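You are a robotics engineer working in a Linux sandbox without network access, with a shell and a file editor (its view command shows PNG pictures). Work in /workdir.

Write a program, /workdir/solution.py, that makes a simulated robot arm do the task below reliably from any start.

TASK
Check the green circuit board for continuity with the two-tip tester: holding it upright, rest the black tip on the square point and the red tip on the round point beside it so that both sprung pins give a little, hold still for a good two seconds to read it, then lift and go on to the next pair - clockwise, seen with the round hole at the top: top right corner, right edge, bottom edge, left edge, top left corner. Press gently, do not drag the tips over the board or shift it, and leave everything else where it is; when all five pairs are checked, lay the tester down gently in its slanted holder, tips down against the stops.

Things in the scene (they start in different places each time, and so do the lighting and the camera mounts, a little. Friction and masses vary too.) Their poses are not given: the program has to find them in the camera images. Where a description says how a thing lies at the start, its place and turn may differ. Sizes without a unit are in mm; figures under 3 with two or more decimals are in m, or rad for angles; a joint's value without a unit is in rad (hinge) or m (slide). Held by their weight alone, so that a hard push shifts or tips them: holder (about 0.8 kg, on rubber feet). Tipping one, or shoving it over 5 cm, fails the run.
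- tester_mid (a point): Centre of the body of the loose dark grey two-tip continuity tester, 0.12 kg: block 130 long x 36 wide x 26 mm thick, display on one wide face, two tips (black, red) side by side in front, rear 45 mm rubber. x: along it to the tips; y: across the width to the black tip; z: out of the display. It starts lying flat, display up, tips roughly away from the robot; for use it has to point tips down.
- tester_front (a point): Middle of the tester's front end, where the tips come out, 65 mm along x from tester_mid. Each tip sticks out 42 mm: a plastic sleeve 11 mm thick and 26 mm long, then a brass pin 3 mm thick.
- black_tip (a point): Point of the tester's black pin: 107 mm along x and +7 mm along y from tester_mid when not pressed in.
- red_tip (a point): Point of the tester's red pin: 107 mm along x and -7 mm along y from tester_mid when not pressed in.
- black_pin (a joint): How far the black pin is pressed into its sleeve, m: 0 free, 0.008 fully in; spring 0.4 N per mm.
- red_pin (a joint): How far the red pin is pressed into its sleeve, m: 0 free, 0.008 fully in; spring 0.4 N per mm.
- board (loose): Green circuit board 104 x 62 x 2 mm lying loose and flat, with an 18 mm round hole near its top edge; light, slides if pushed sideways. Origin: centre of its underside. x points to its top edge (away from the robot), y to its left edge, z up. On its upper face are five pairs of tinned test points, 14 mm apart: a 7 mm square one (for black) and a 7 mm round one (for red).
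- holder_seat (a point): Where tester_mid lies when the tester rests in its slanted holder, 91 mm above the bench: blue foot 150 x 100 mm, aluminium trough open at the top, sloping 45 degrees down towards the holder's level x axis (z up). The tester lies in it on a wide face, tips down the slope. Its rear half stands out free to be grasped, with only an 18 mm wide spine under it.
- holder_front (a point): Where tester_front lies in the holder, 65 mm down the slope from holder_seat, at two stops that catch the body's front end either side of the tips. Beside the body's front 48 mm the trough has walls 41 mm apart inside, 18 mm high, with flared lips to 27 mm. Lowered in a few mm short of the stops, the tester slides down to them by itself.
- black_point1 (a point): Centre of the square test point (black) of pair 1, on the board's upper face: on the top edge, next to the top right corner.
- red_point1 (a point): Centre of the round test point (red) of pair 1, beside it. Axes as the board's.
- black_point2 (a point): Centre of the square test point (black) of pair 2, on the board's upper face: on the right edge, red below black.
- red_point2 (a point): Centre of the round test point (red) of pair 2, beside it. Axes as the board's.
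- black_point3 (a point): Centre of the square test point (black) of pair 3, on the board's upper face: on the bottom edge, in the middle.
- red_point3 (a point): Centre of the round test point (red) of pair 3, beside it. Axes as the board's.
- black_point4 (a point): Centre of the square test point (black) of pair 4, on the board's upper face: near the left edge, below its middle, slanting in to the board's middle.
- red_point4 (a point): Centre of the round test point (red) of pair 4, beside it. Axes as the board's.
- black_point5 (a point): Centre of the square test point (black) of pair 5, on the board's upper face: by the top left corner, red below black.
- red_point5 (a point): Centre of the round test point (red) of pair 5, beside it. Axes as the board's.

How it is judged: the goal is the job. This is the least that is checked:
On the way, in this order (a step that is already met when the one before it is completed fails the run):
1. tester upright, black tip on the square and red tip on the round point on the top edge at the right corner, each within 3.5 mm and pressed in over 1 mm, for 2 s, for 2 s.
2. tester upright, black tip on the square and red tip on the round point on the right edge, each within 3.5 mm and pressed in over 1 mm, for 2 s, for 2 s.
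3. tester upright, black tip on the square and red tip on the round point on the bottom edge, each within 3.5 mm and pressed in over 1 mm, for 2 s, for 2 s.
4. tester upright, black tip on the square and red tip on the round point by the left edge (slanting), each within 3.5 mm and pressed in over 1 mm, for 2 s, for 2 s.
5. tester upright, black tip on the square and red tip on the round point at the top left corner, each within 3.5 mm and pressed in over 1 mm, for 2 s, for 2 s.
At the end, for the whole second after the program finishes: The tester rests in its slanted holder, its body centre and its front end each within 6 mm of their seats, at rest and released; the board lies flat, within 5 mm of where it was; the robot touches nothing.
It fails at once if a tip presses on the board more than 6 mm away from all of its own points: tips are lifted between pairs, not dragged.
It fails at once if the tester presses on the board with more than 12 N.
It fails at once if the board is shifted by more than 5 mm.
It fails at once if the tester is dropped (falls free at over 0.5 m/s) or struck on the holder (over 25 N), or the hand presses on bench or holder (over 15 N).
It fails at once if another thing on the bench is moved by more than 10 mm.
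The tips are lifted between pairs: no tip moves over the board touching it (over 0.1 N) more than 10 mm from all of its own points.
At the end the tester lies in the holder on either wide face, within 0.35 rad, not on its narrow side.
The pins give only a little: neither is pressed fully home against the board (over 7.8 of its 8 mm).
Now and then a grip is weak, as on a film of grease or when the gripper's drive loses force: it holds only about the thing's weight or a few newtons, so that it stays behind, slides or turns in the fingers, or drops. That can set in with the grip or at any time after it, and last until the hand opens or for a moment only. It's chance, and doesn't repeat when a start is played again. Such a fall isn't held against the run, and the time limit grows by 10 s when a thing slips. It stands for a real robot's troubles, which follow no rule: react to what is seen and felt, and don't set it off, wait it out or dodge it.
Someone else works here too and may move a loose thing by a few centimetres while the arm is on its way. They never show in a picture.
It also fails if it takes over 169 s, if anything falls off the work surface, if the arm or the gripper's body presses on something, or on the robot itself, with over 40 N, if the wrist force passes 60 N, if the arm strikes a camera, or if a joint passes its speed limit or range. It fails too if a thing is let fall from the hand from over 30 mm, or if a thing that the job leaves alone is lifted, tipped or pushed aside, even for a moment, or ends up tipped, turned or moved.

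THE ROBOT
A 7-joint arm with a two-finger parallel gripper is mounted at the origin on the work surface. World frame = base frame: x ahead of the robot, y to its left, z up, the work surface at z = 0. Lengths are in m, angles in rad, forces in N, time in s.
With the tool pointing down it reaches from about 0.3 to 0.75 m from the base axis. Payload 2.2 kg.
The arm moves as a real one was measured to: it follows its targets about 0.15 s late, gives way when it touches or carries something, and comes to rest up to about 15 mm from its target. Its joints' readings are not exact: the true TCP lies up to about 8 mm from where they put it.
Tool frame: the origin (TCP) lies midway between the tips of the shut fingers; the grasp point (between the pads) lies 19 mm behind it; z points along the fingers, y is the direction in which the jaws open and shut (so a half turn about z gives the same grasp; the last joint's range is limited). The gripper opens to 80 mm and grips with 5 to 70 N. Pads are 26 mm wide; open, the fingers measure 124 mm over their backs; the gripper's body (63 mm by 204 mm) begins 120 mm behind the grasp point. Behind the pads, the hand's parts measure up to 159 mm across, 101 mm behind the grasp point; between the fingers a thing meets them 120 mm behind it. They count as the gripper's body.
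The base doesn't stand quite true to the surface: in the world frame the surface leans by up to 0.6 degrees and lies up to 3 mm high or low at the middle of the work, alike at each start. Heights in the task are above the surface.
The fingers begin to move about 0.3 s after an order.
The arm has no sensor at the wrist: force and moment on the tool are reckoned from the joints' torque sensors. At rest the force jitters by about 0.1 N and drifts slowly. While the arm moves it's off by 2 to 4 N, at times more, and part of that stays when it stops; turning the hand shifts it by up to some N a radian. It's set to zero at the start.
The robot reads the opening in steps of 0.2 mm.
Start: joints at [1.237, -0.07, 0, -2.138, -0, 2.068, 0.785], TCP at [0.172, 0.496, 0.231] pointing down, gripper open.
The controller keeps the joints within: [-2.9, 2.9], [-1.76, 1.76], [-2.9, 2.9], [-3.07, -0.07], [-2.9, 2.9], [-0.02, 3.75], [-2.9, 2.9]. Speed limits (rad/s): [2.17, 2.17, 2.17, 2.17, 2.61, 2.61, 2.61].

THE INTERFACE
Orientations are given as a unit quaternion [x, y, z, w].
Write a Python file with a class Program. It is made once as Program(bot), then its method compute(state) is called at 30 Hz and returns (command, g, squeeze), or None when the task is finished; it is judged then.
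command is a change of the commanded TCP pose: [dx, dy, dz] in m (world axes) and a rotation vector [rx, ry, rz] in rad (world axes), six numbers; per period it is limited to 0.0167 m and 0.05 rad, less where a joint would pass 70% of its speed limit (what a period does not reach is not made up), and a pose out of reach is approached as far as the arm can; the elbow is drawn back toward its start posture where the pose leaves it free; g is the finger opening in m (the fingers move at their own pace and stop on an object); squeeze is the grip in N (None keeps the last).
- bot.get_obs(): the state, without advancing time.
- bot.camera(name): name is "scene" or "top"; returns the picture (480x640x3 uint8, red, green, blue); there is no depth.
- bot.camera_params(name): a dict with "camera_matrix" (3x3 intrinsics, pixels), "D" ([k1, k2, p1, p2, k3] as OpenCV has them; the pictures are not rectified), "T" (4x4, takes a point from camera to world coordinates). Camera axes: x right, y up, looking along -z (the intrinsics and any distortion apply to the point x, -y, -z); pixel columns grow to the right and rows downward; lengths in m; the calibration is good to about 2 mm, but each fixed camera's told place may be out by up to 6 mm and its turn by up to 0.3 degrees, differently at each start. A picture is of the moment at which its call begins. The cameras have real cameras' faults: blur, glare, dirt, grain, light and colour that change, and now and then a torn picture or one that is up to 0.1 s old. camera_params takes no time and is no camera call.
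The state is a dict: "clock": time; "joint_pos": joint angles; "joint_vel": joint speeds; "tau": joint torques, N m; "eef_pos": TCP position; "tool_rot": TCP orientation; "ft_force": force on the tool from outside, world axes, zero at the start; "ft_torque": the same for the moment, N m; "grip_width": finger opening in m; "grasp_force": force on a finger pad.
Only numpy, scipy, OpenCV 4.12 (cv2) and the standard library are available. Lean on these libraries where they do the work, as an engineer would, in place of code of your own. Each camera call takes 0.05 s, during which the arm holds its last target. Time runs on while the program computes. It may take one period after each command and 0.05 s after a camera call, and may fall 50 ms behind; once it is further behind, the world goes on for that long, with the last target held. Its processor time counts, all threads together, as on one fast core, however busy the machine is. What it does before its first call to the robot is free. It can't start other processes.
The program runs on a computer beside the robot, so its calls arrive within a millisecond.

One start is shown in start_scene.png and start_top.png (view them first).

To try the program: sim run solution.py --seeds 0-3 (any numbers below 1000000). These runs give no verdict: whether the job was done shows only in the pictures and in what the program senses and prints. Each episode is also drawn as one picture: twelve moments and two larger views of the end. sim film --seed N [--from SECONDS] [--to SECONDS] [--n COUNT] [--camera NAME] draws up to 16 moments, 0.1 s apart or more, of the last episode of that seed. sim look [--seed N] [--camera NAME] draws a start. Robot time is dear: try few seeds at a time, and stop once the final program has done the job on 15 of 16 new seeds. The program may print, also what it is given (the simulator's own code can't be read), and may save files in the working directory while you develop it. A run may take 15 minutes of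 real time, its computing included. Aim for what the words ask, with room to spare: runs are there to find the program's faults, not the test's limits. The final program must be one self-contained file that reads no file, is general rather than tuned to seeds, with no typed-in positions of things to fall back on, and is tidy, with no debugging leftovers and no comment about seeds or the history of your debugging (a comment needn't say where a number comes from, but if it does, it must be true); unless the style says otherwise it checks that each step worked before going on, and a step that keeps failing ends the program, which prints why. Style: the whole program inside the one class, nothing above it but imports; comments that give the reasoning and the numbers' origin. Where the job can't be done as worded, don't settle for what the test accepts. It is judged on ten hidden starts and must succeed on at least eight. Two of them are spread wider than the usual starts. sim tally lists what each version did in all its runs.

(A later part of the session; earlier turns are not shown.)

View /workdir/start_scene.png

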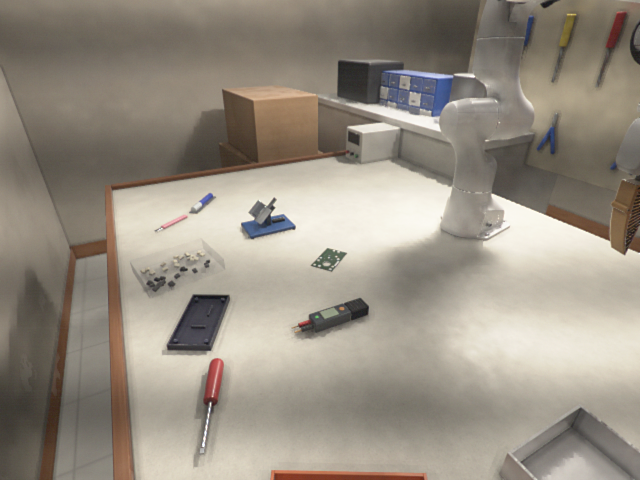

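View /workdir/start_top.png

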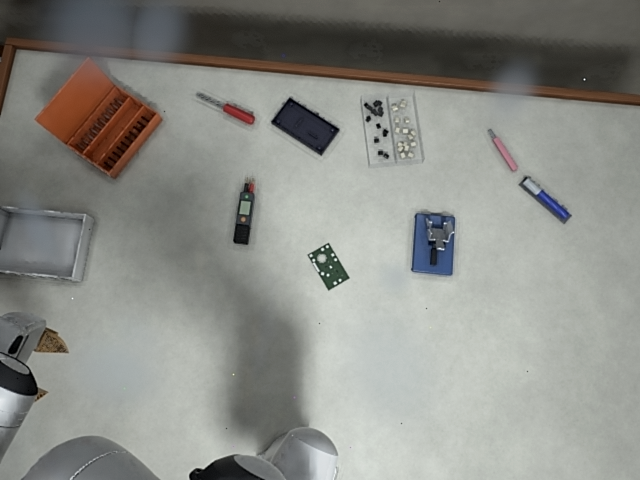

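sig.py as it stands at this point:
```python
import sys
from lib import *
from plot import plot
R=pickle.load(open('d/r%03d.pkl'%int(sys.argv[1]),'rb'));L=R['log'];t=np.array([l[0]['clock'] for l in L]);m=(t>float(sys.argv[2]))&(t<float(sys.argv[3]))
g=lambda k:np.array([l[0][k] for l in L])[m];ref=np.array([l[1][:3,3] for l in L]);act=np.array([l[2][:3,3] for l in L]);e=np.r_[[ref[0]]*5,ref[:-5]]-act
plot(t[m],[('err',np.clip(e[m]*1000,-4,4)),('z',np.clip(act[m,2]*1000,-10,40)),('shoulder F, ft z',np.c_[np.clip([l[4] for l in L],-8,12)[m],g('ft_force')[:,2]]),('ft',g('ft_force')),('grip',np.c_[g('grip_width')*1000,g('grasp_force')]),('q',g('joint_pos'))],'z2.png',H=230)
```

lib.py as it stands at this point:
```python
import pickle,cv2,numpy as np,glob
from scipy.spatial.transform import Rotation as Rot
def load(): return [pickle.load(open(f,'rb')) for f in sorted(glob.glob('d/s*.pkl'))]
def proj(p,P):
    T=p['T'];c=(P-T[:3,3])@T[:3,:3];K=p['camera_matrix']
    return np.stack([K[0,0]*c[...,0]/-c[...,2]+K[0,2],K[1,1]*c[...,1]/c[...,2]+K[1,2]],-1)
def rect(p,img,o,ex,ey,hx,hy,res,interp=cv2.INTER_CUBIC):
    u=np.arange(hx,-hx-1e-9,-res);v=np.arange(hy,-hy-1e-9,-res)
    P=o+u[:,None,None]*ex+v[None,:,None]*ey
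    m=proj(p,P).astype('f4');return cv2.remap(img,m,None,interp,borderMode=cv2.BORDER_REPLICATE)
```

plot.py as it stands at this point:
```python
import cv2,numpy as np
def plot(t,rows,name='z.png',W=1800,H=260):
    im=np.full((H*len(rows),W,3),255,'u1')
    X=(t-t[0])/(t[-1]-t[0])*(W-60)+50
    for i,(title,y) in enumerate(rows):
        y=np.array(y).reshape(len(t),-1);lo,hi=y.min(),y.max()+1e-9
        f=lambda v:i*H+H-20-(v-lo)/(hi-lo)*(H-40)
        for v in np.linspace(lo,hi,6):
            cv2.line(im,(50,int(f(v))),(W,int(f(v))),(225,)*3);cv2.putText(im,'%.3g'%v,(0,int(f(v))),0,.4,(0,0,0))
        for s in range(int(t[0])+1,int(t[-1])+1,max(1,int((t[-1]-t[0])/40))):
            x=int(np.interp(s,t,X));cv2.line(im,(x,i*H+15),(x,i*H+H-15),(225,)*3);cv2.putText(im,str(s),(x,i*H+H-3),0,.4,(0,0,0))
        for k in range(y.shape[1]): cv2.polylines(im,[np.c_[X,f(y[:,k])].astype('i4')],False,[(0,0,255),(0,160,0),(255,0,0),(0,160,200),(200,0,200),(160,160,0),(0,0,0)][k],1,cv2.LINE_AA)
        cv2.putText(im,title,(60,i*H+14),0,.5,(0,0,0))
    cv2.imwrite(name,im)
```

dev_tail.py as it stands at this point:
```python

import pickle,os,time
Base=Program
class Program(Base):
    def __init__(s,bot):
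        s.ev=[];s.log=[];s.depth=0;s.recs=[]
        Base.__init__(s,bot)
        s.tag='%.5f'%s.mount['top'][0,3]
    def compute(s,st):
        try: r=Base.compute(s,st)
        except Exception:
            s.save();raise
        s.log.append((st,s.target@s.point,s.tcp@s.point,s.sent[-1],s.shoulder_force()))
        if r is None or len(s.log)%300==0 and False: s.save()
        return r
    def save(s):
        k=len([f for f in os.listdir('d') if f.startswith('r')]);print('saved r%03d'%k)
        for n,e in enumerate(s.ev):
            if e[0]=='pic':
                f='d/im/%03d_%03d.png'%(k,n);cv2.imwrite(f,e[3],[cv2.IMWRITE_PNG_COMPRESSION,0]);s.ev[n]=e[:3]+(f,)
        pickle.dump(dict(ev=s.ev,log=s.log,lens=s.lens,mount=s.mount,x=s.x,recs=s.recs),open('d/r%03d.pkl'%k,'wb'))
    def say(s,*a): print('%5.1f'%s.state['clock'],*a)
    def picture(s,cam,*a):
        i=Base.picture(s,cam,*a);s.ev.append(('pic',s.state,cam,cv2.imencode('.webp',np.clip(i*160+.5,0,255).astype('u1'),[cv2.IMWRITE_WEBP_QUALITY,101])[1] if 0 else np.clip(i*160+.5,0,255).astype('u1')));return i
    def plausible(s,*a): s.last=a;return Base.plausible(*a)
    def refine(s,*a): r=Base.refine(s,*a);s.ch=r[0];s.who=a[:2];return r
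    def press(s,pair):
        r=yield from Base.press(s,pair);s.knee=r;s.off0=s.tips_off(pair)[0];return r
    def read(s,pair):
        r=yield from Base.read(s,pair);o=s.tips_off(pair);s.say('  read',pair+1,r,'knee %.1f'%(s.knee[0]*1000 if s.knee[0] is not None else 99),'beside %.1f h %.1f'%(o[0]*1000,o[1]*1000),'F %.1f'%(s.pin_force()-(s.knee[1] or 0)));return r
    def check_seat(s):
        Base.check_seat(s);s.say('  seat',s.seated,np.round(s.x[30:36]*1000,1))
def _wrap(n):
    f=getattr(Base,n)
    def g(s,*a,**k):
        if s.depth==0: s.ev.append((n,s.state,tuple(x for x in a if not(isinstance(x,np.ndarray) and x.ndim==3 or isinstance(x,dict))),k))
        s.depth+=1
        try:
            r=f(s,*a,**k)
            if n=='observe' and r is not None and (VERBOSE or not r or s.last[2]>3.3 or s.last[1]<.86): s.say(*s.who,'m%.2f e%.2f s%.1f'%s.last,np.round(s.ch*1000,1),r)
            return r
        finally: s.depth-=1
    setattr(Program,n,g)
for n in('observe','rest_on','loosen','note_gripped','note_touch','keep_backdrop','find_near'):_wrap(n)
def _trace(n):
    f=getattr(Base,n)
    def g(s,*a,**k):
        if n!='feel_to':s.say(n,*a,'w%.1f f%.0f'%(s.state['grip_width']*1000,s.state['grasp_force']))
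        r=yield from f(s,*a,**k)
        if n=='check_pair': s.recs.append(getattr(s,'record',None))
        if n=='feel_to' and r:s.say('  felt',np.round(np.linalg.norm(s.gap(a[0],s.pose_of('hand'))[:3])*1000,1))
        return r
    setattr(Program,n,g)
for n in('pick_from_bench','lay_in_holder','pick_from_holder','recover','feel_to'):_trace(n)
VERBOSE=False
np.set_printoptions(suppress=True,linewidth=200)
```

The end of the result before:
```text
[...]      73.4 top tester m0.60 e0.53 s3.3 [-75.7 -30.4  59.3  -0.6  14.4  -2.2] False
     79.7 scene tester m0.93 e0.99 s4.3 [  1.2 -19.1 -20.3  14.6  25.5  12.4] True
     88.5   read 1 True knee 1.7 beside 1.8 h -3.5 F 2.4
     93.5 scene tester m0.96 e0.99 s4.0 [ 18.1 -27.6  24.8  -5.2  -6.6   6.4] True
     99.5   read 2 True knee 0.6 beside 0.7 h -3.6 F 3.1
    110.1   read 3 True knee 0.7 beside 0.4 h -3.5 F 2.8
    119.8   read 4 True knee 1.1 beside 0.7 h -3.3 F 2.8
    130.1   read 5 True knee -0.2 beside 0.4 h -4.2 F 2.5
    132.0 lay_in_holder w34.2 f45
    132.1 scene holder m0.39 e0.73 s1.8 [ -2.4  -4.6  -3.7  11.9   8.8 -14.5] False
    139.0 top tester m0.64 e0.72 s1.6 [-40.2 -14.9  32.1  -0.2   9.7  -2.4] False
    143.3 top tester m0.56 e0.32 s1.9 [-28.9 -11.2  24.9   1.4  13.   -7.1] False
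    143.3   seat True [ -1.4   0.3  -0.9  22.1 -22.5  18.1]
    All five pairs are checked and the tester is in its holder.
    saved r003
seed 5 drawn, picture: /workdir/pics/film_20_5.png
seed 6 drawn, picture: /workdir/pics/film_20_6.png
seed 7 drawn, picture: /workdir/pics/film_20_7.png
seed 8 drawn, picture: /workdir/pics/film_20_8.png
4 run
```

```bash
cd /workdir; export OMP_NUM_THREADS=1 OPENBLAS_NUM_THREADS=1; sed -i 's/if r is None or len(s.log)%300==0 and False: s.save()/if r is None or st["clock"]>166:\n            s.save();return None/' dev_tail.py; python3 sig.py 2 44 100; cp z2.png z3.png; python3 sig.py 1 0 37; python3 rep.py 1 0 37
```

View /workdir/z3.png

View /workdir/z2.png

View /workdir/z.png

```text
[  0.9   6.1  -2.7   5.4  -0.6   5.2  -0.3  -2.6  -1.6   2.2  -1.4   0.7   0.    0.   -0.3  -2.4  -5.3   0.    7.8   2.9   0.1   0.2  -0.2  36.8   5.    5.   -0.1   0.7  -0.9 -42.4  -2.3  -0.1  -0.4
   1.1  -1.5   1.6  -1.   -0.1   4.3  -0.4   9.    1.3  -2.2]
```

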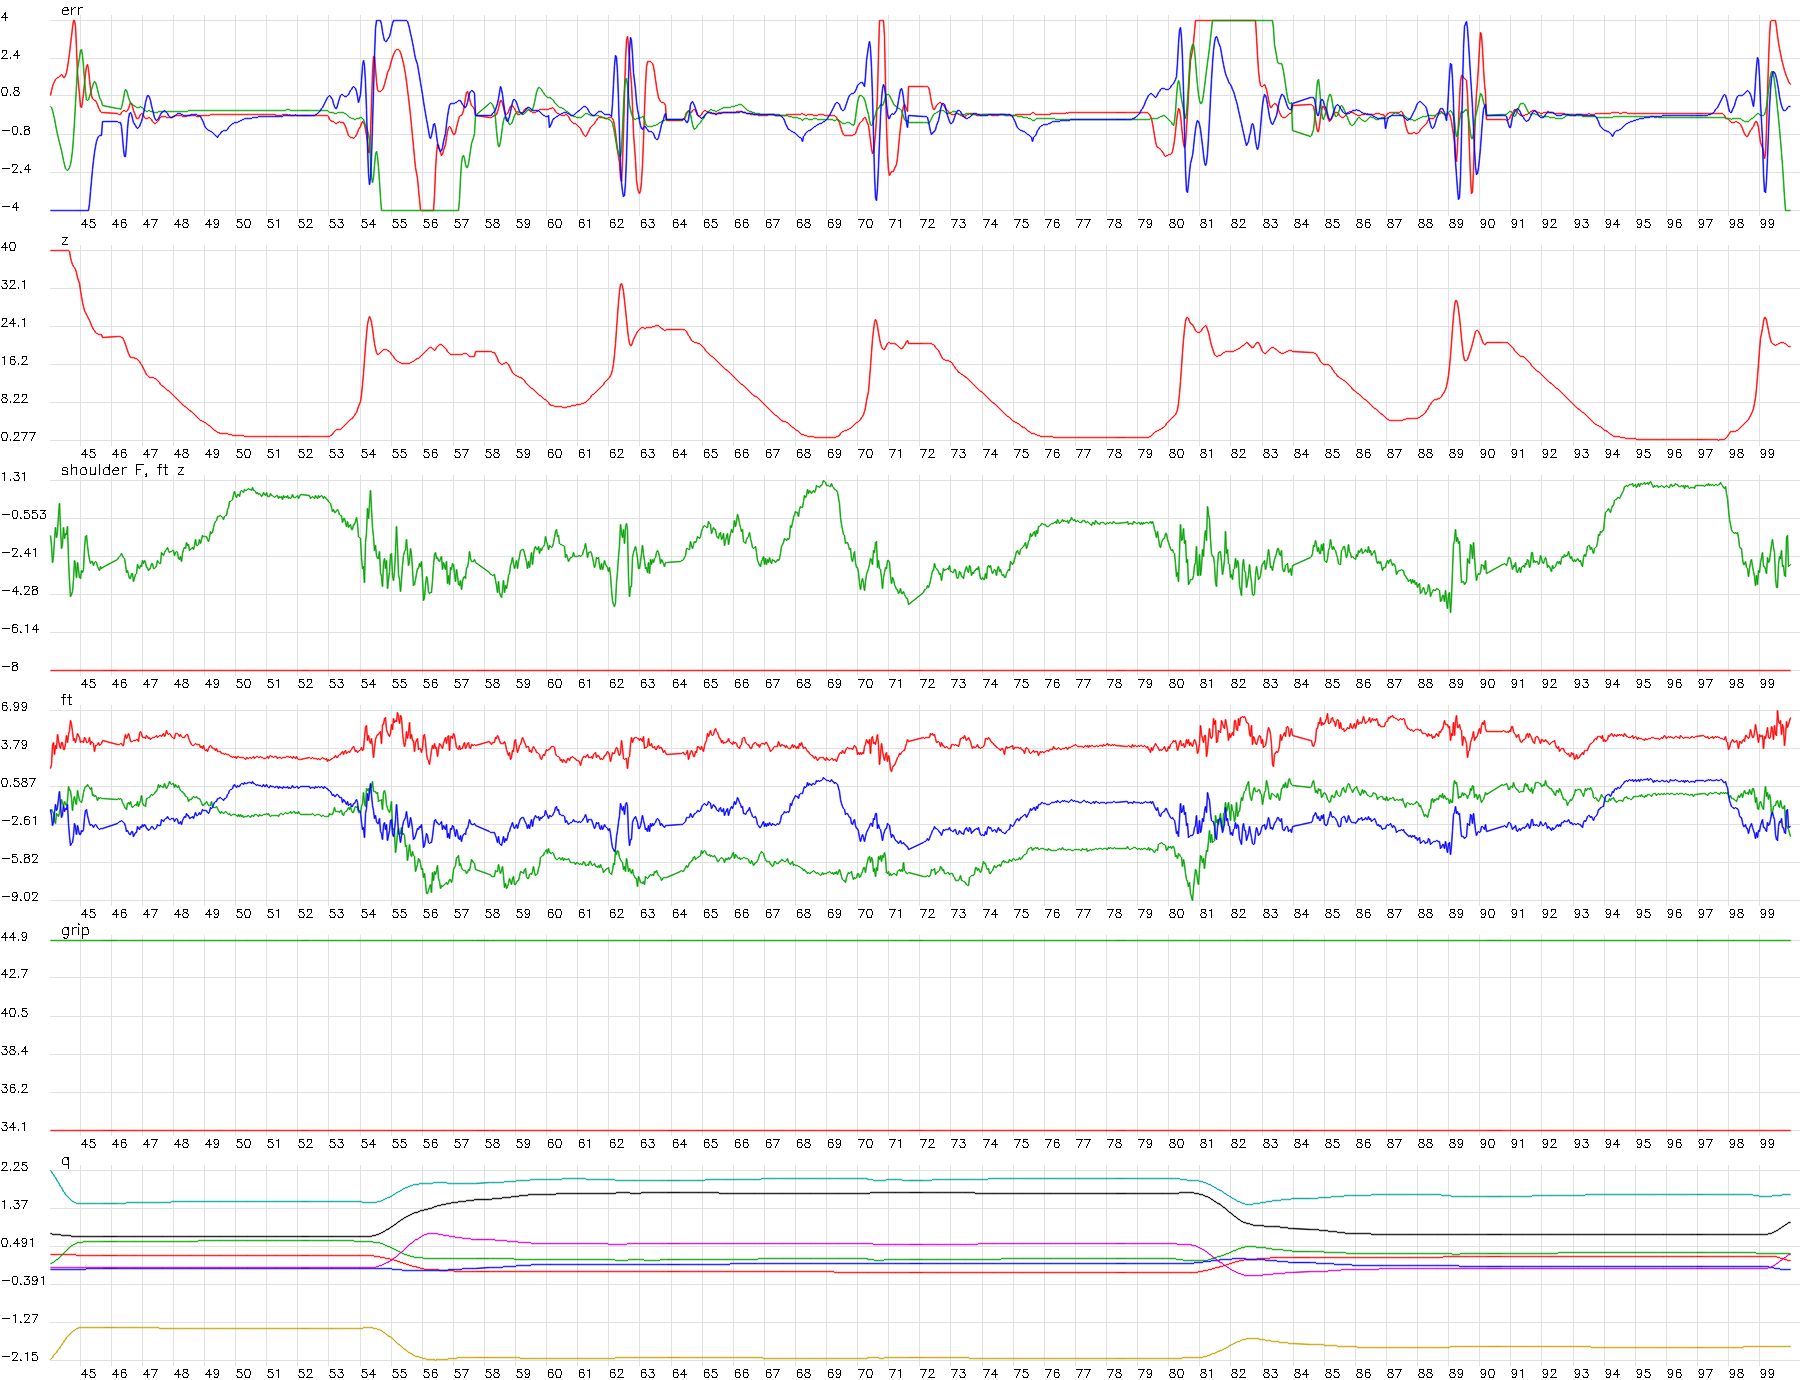

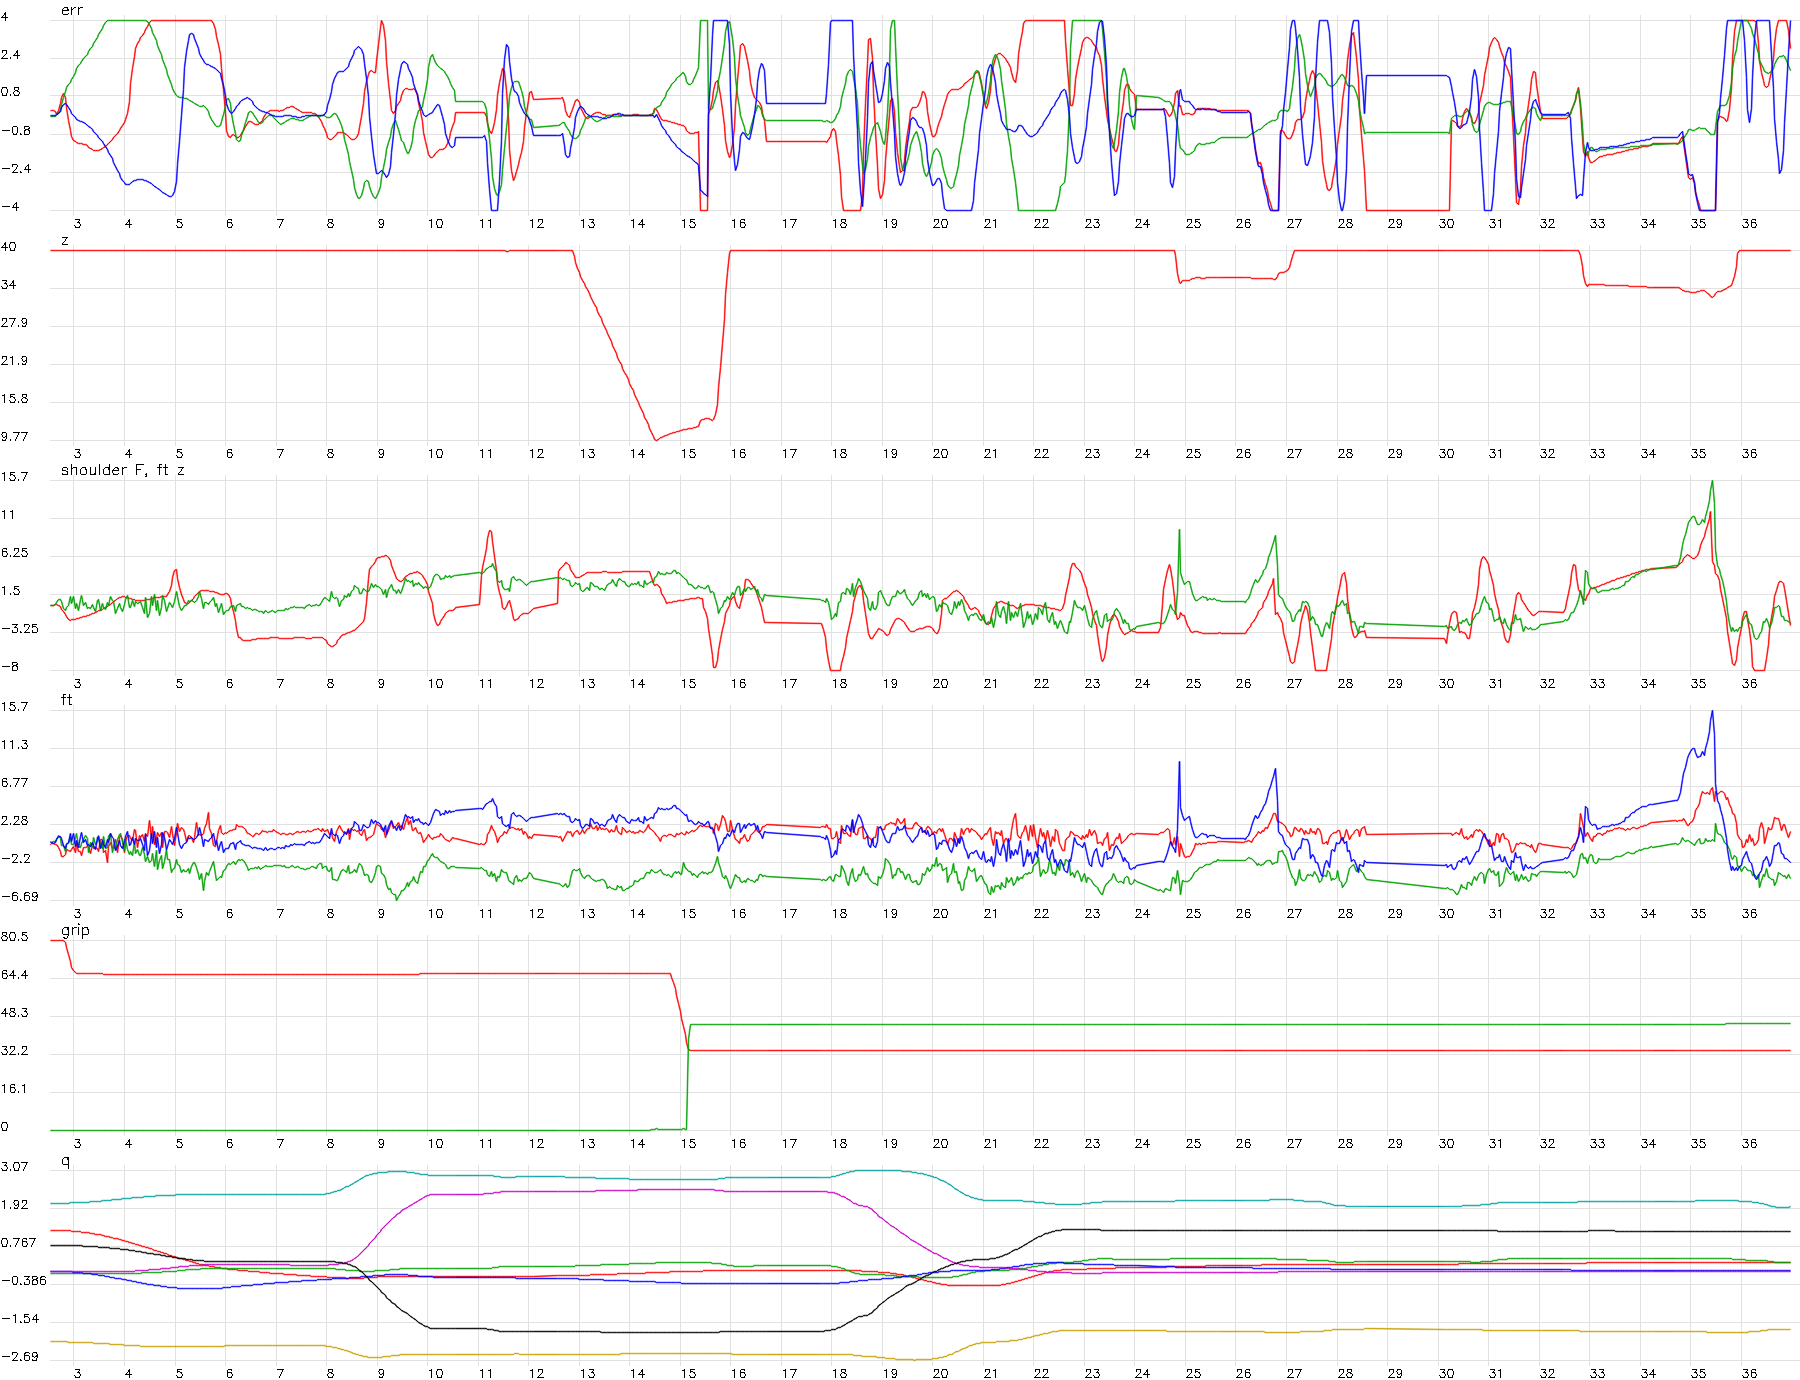

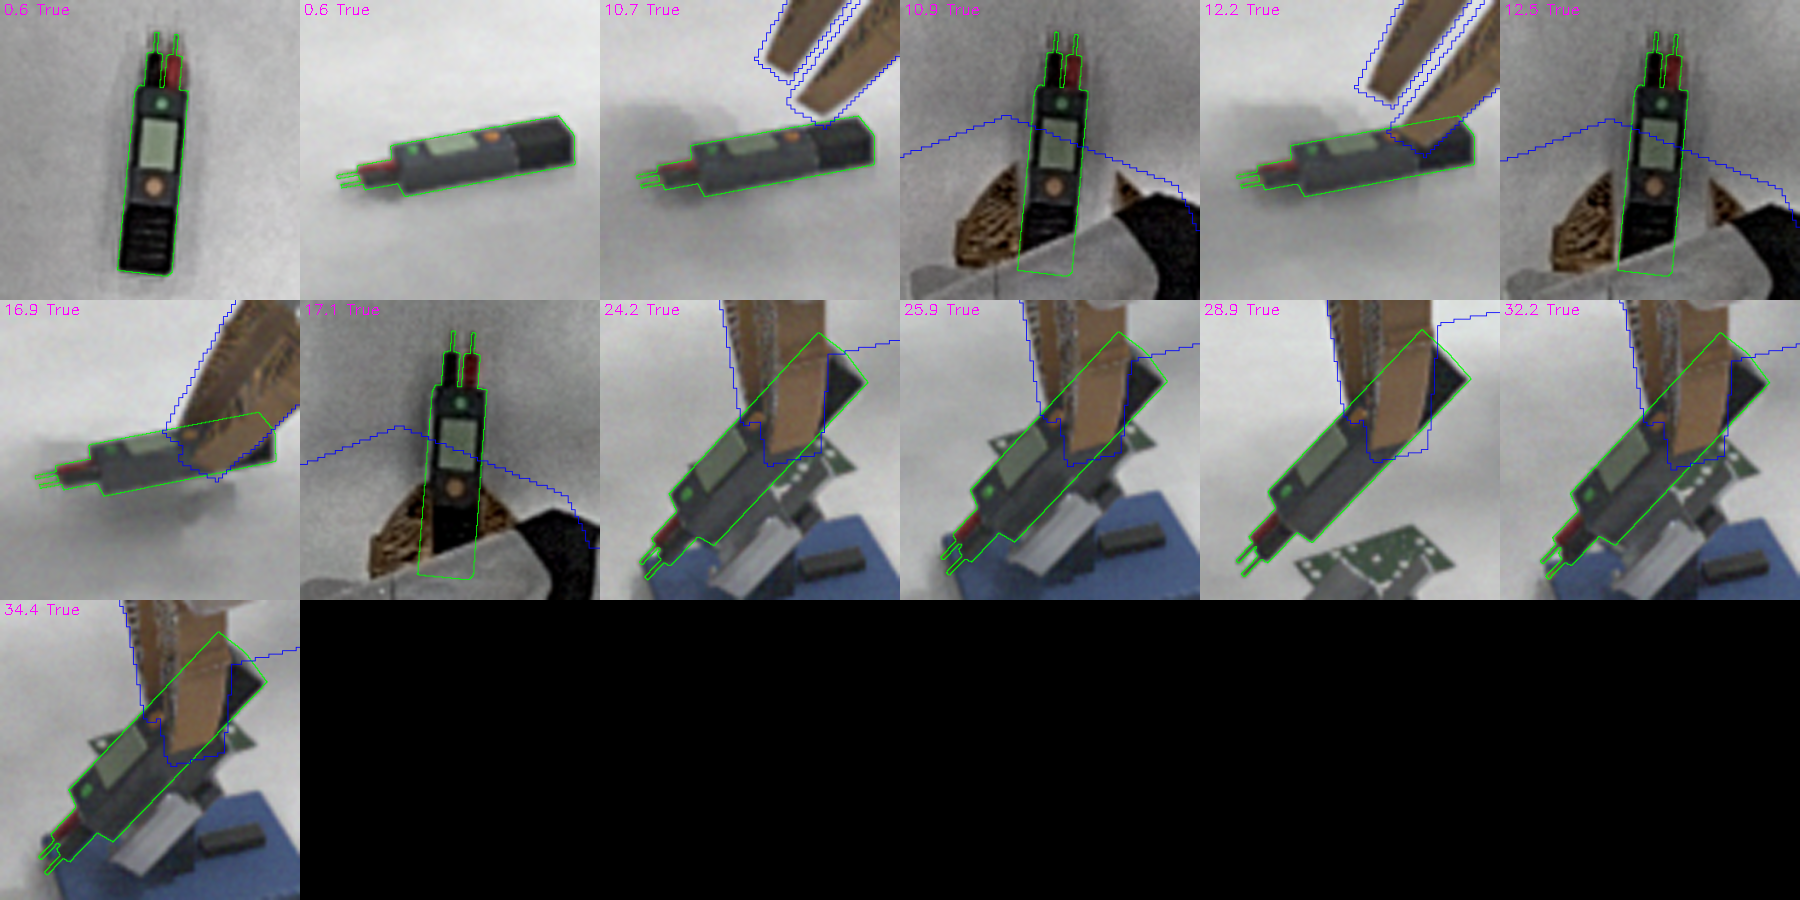

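```bash
cd /workdir; export OMP_NUM_THREADS=1 OPENBLAS_NUM_THREADS=1; sim film --seed 7 --from 28 --to 103 --n 16 --camera scene; cat > sig2.py <<'E'
import sys
from lib import *
from plot import plot
rows=[]
for k,t0 in eval(sys.argv[1]):
    R=pickle.load(open('d/r%03d.pkl'%k,'rb'));L=R['log'];t=np.array([l[0]['clock'] for l in L]);T=np.arange(0,45,1/30);f=lambda y:np.interp(T+t0,t,y)
    s=f([l[4] for l in L]);z=f([l[0]['ft_force'][2] for l in L])
    rows.append(('%d +%d sh, ft, v2*100, z/4, q3*20'%(k,t0),np.c_[np.clip(s-np.median(s),-6,6),np.clip(z-np.median(z),-6,6),np.clip(f([l[0]['joint_vel'][1]*100 for l in L]),-3,3),np.clip(f([l[2][2,3]*250 for l in L]),-2,6),np.clip(f([l[0]['joint_pos'][2]*20 for l in L]),-6,6)]))
plot(T,rows,'z2.png',H=380)
E
python3 sig2.py "[(2,45),(2,80),(3,82)]"; python3 rep.py 3 60 145
```

View /workdir/z2.png

View /workdir/z.png

```text
picture: /workdir/pics/part_0_7.png
[  0.1   2.3  -2.5   4.4  -0.5  -3.2  -3.    0.5  -5.6   2.2   1.1   0.8   0.    0.    1.9   4.8  -2.5   0.    3.7  -0.    0.1  -2.2  -1.   56.6   1.8   6.   -0.    2.3   1.3  15.5  -1.3   0.3  -0.9
  22.2 -22.6  18.2  -5.2   0.4  -0.9  -2.1   4.6  -5.1  -1.4]
```

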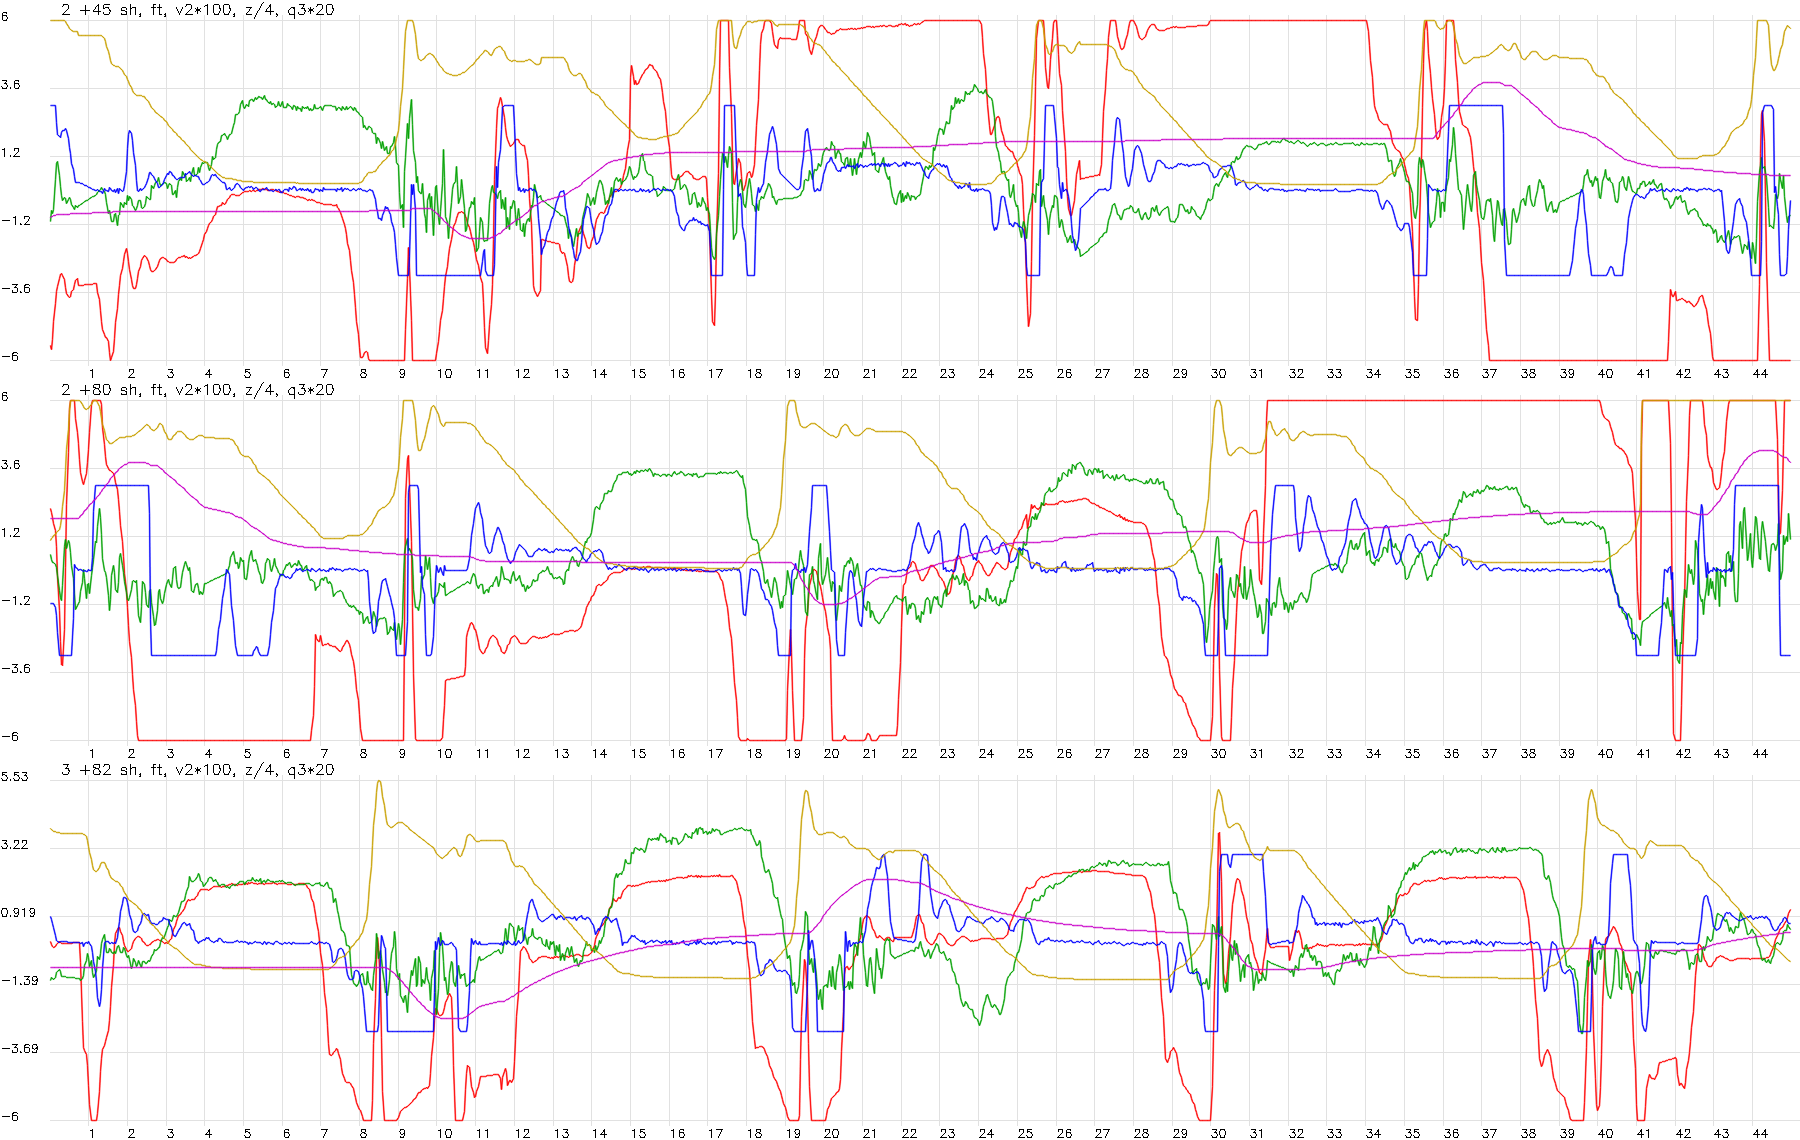

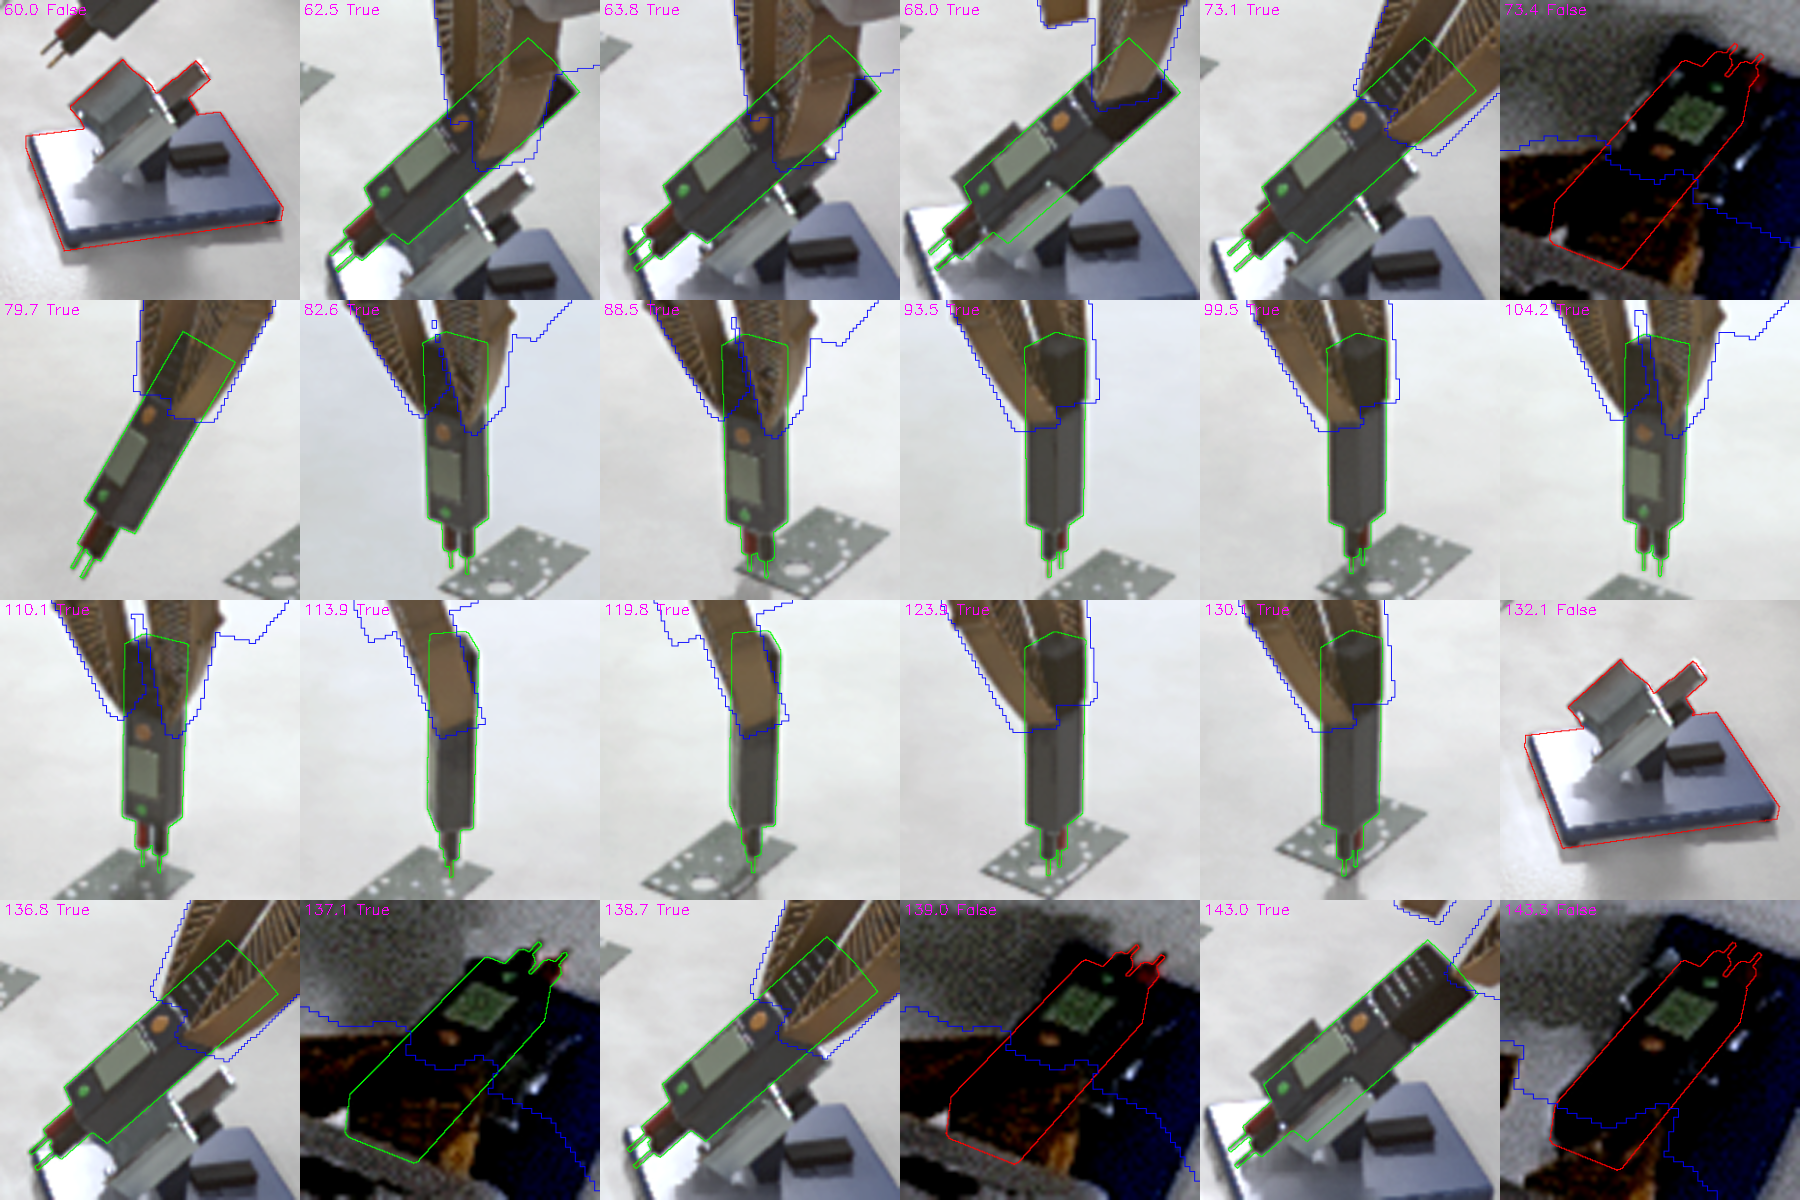

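View /workdir/pics/part_0_7.png

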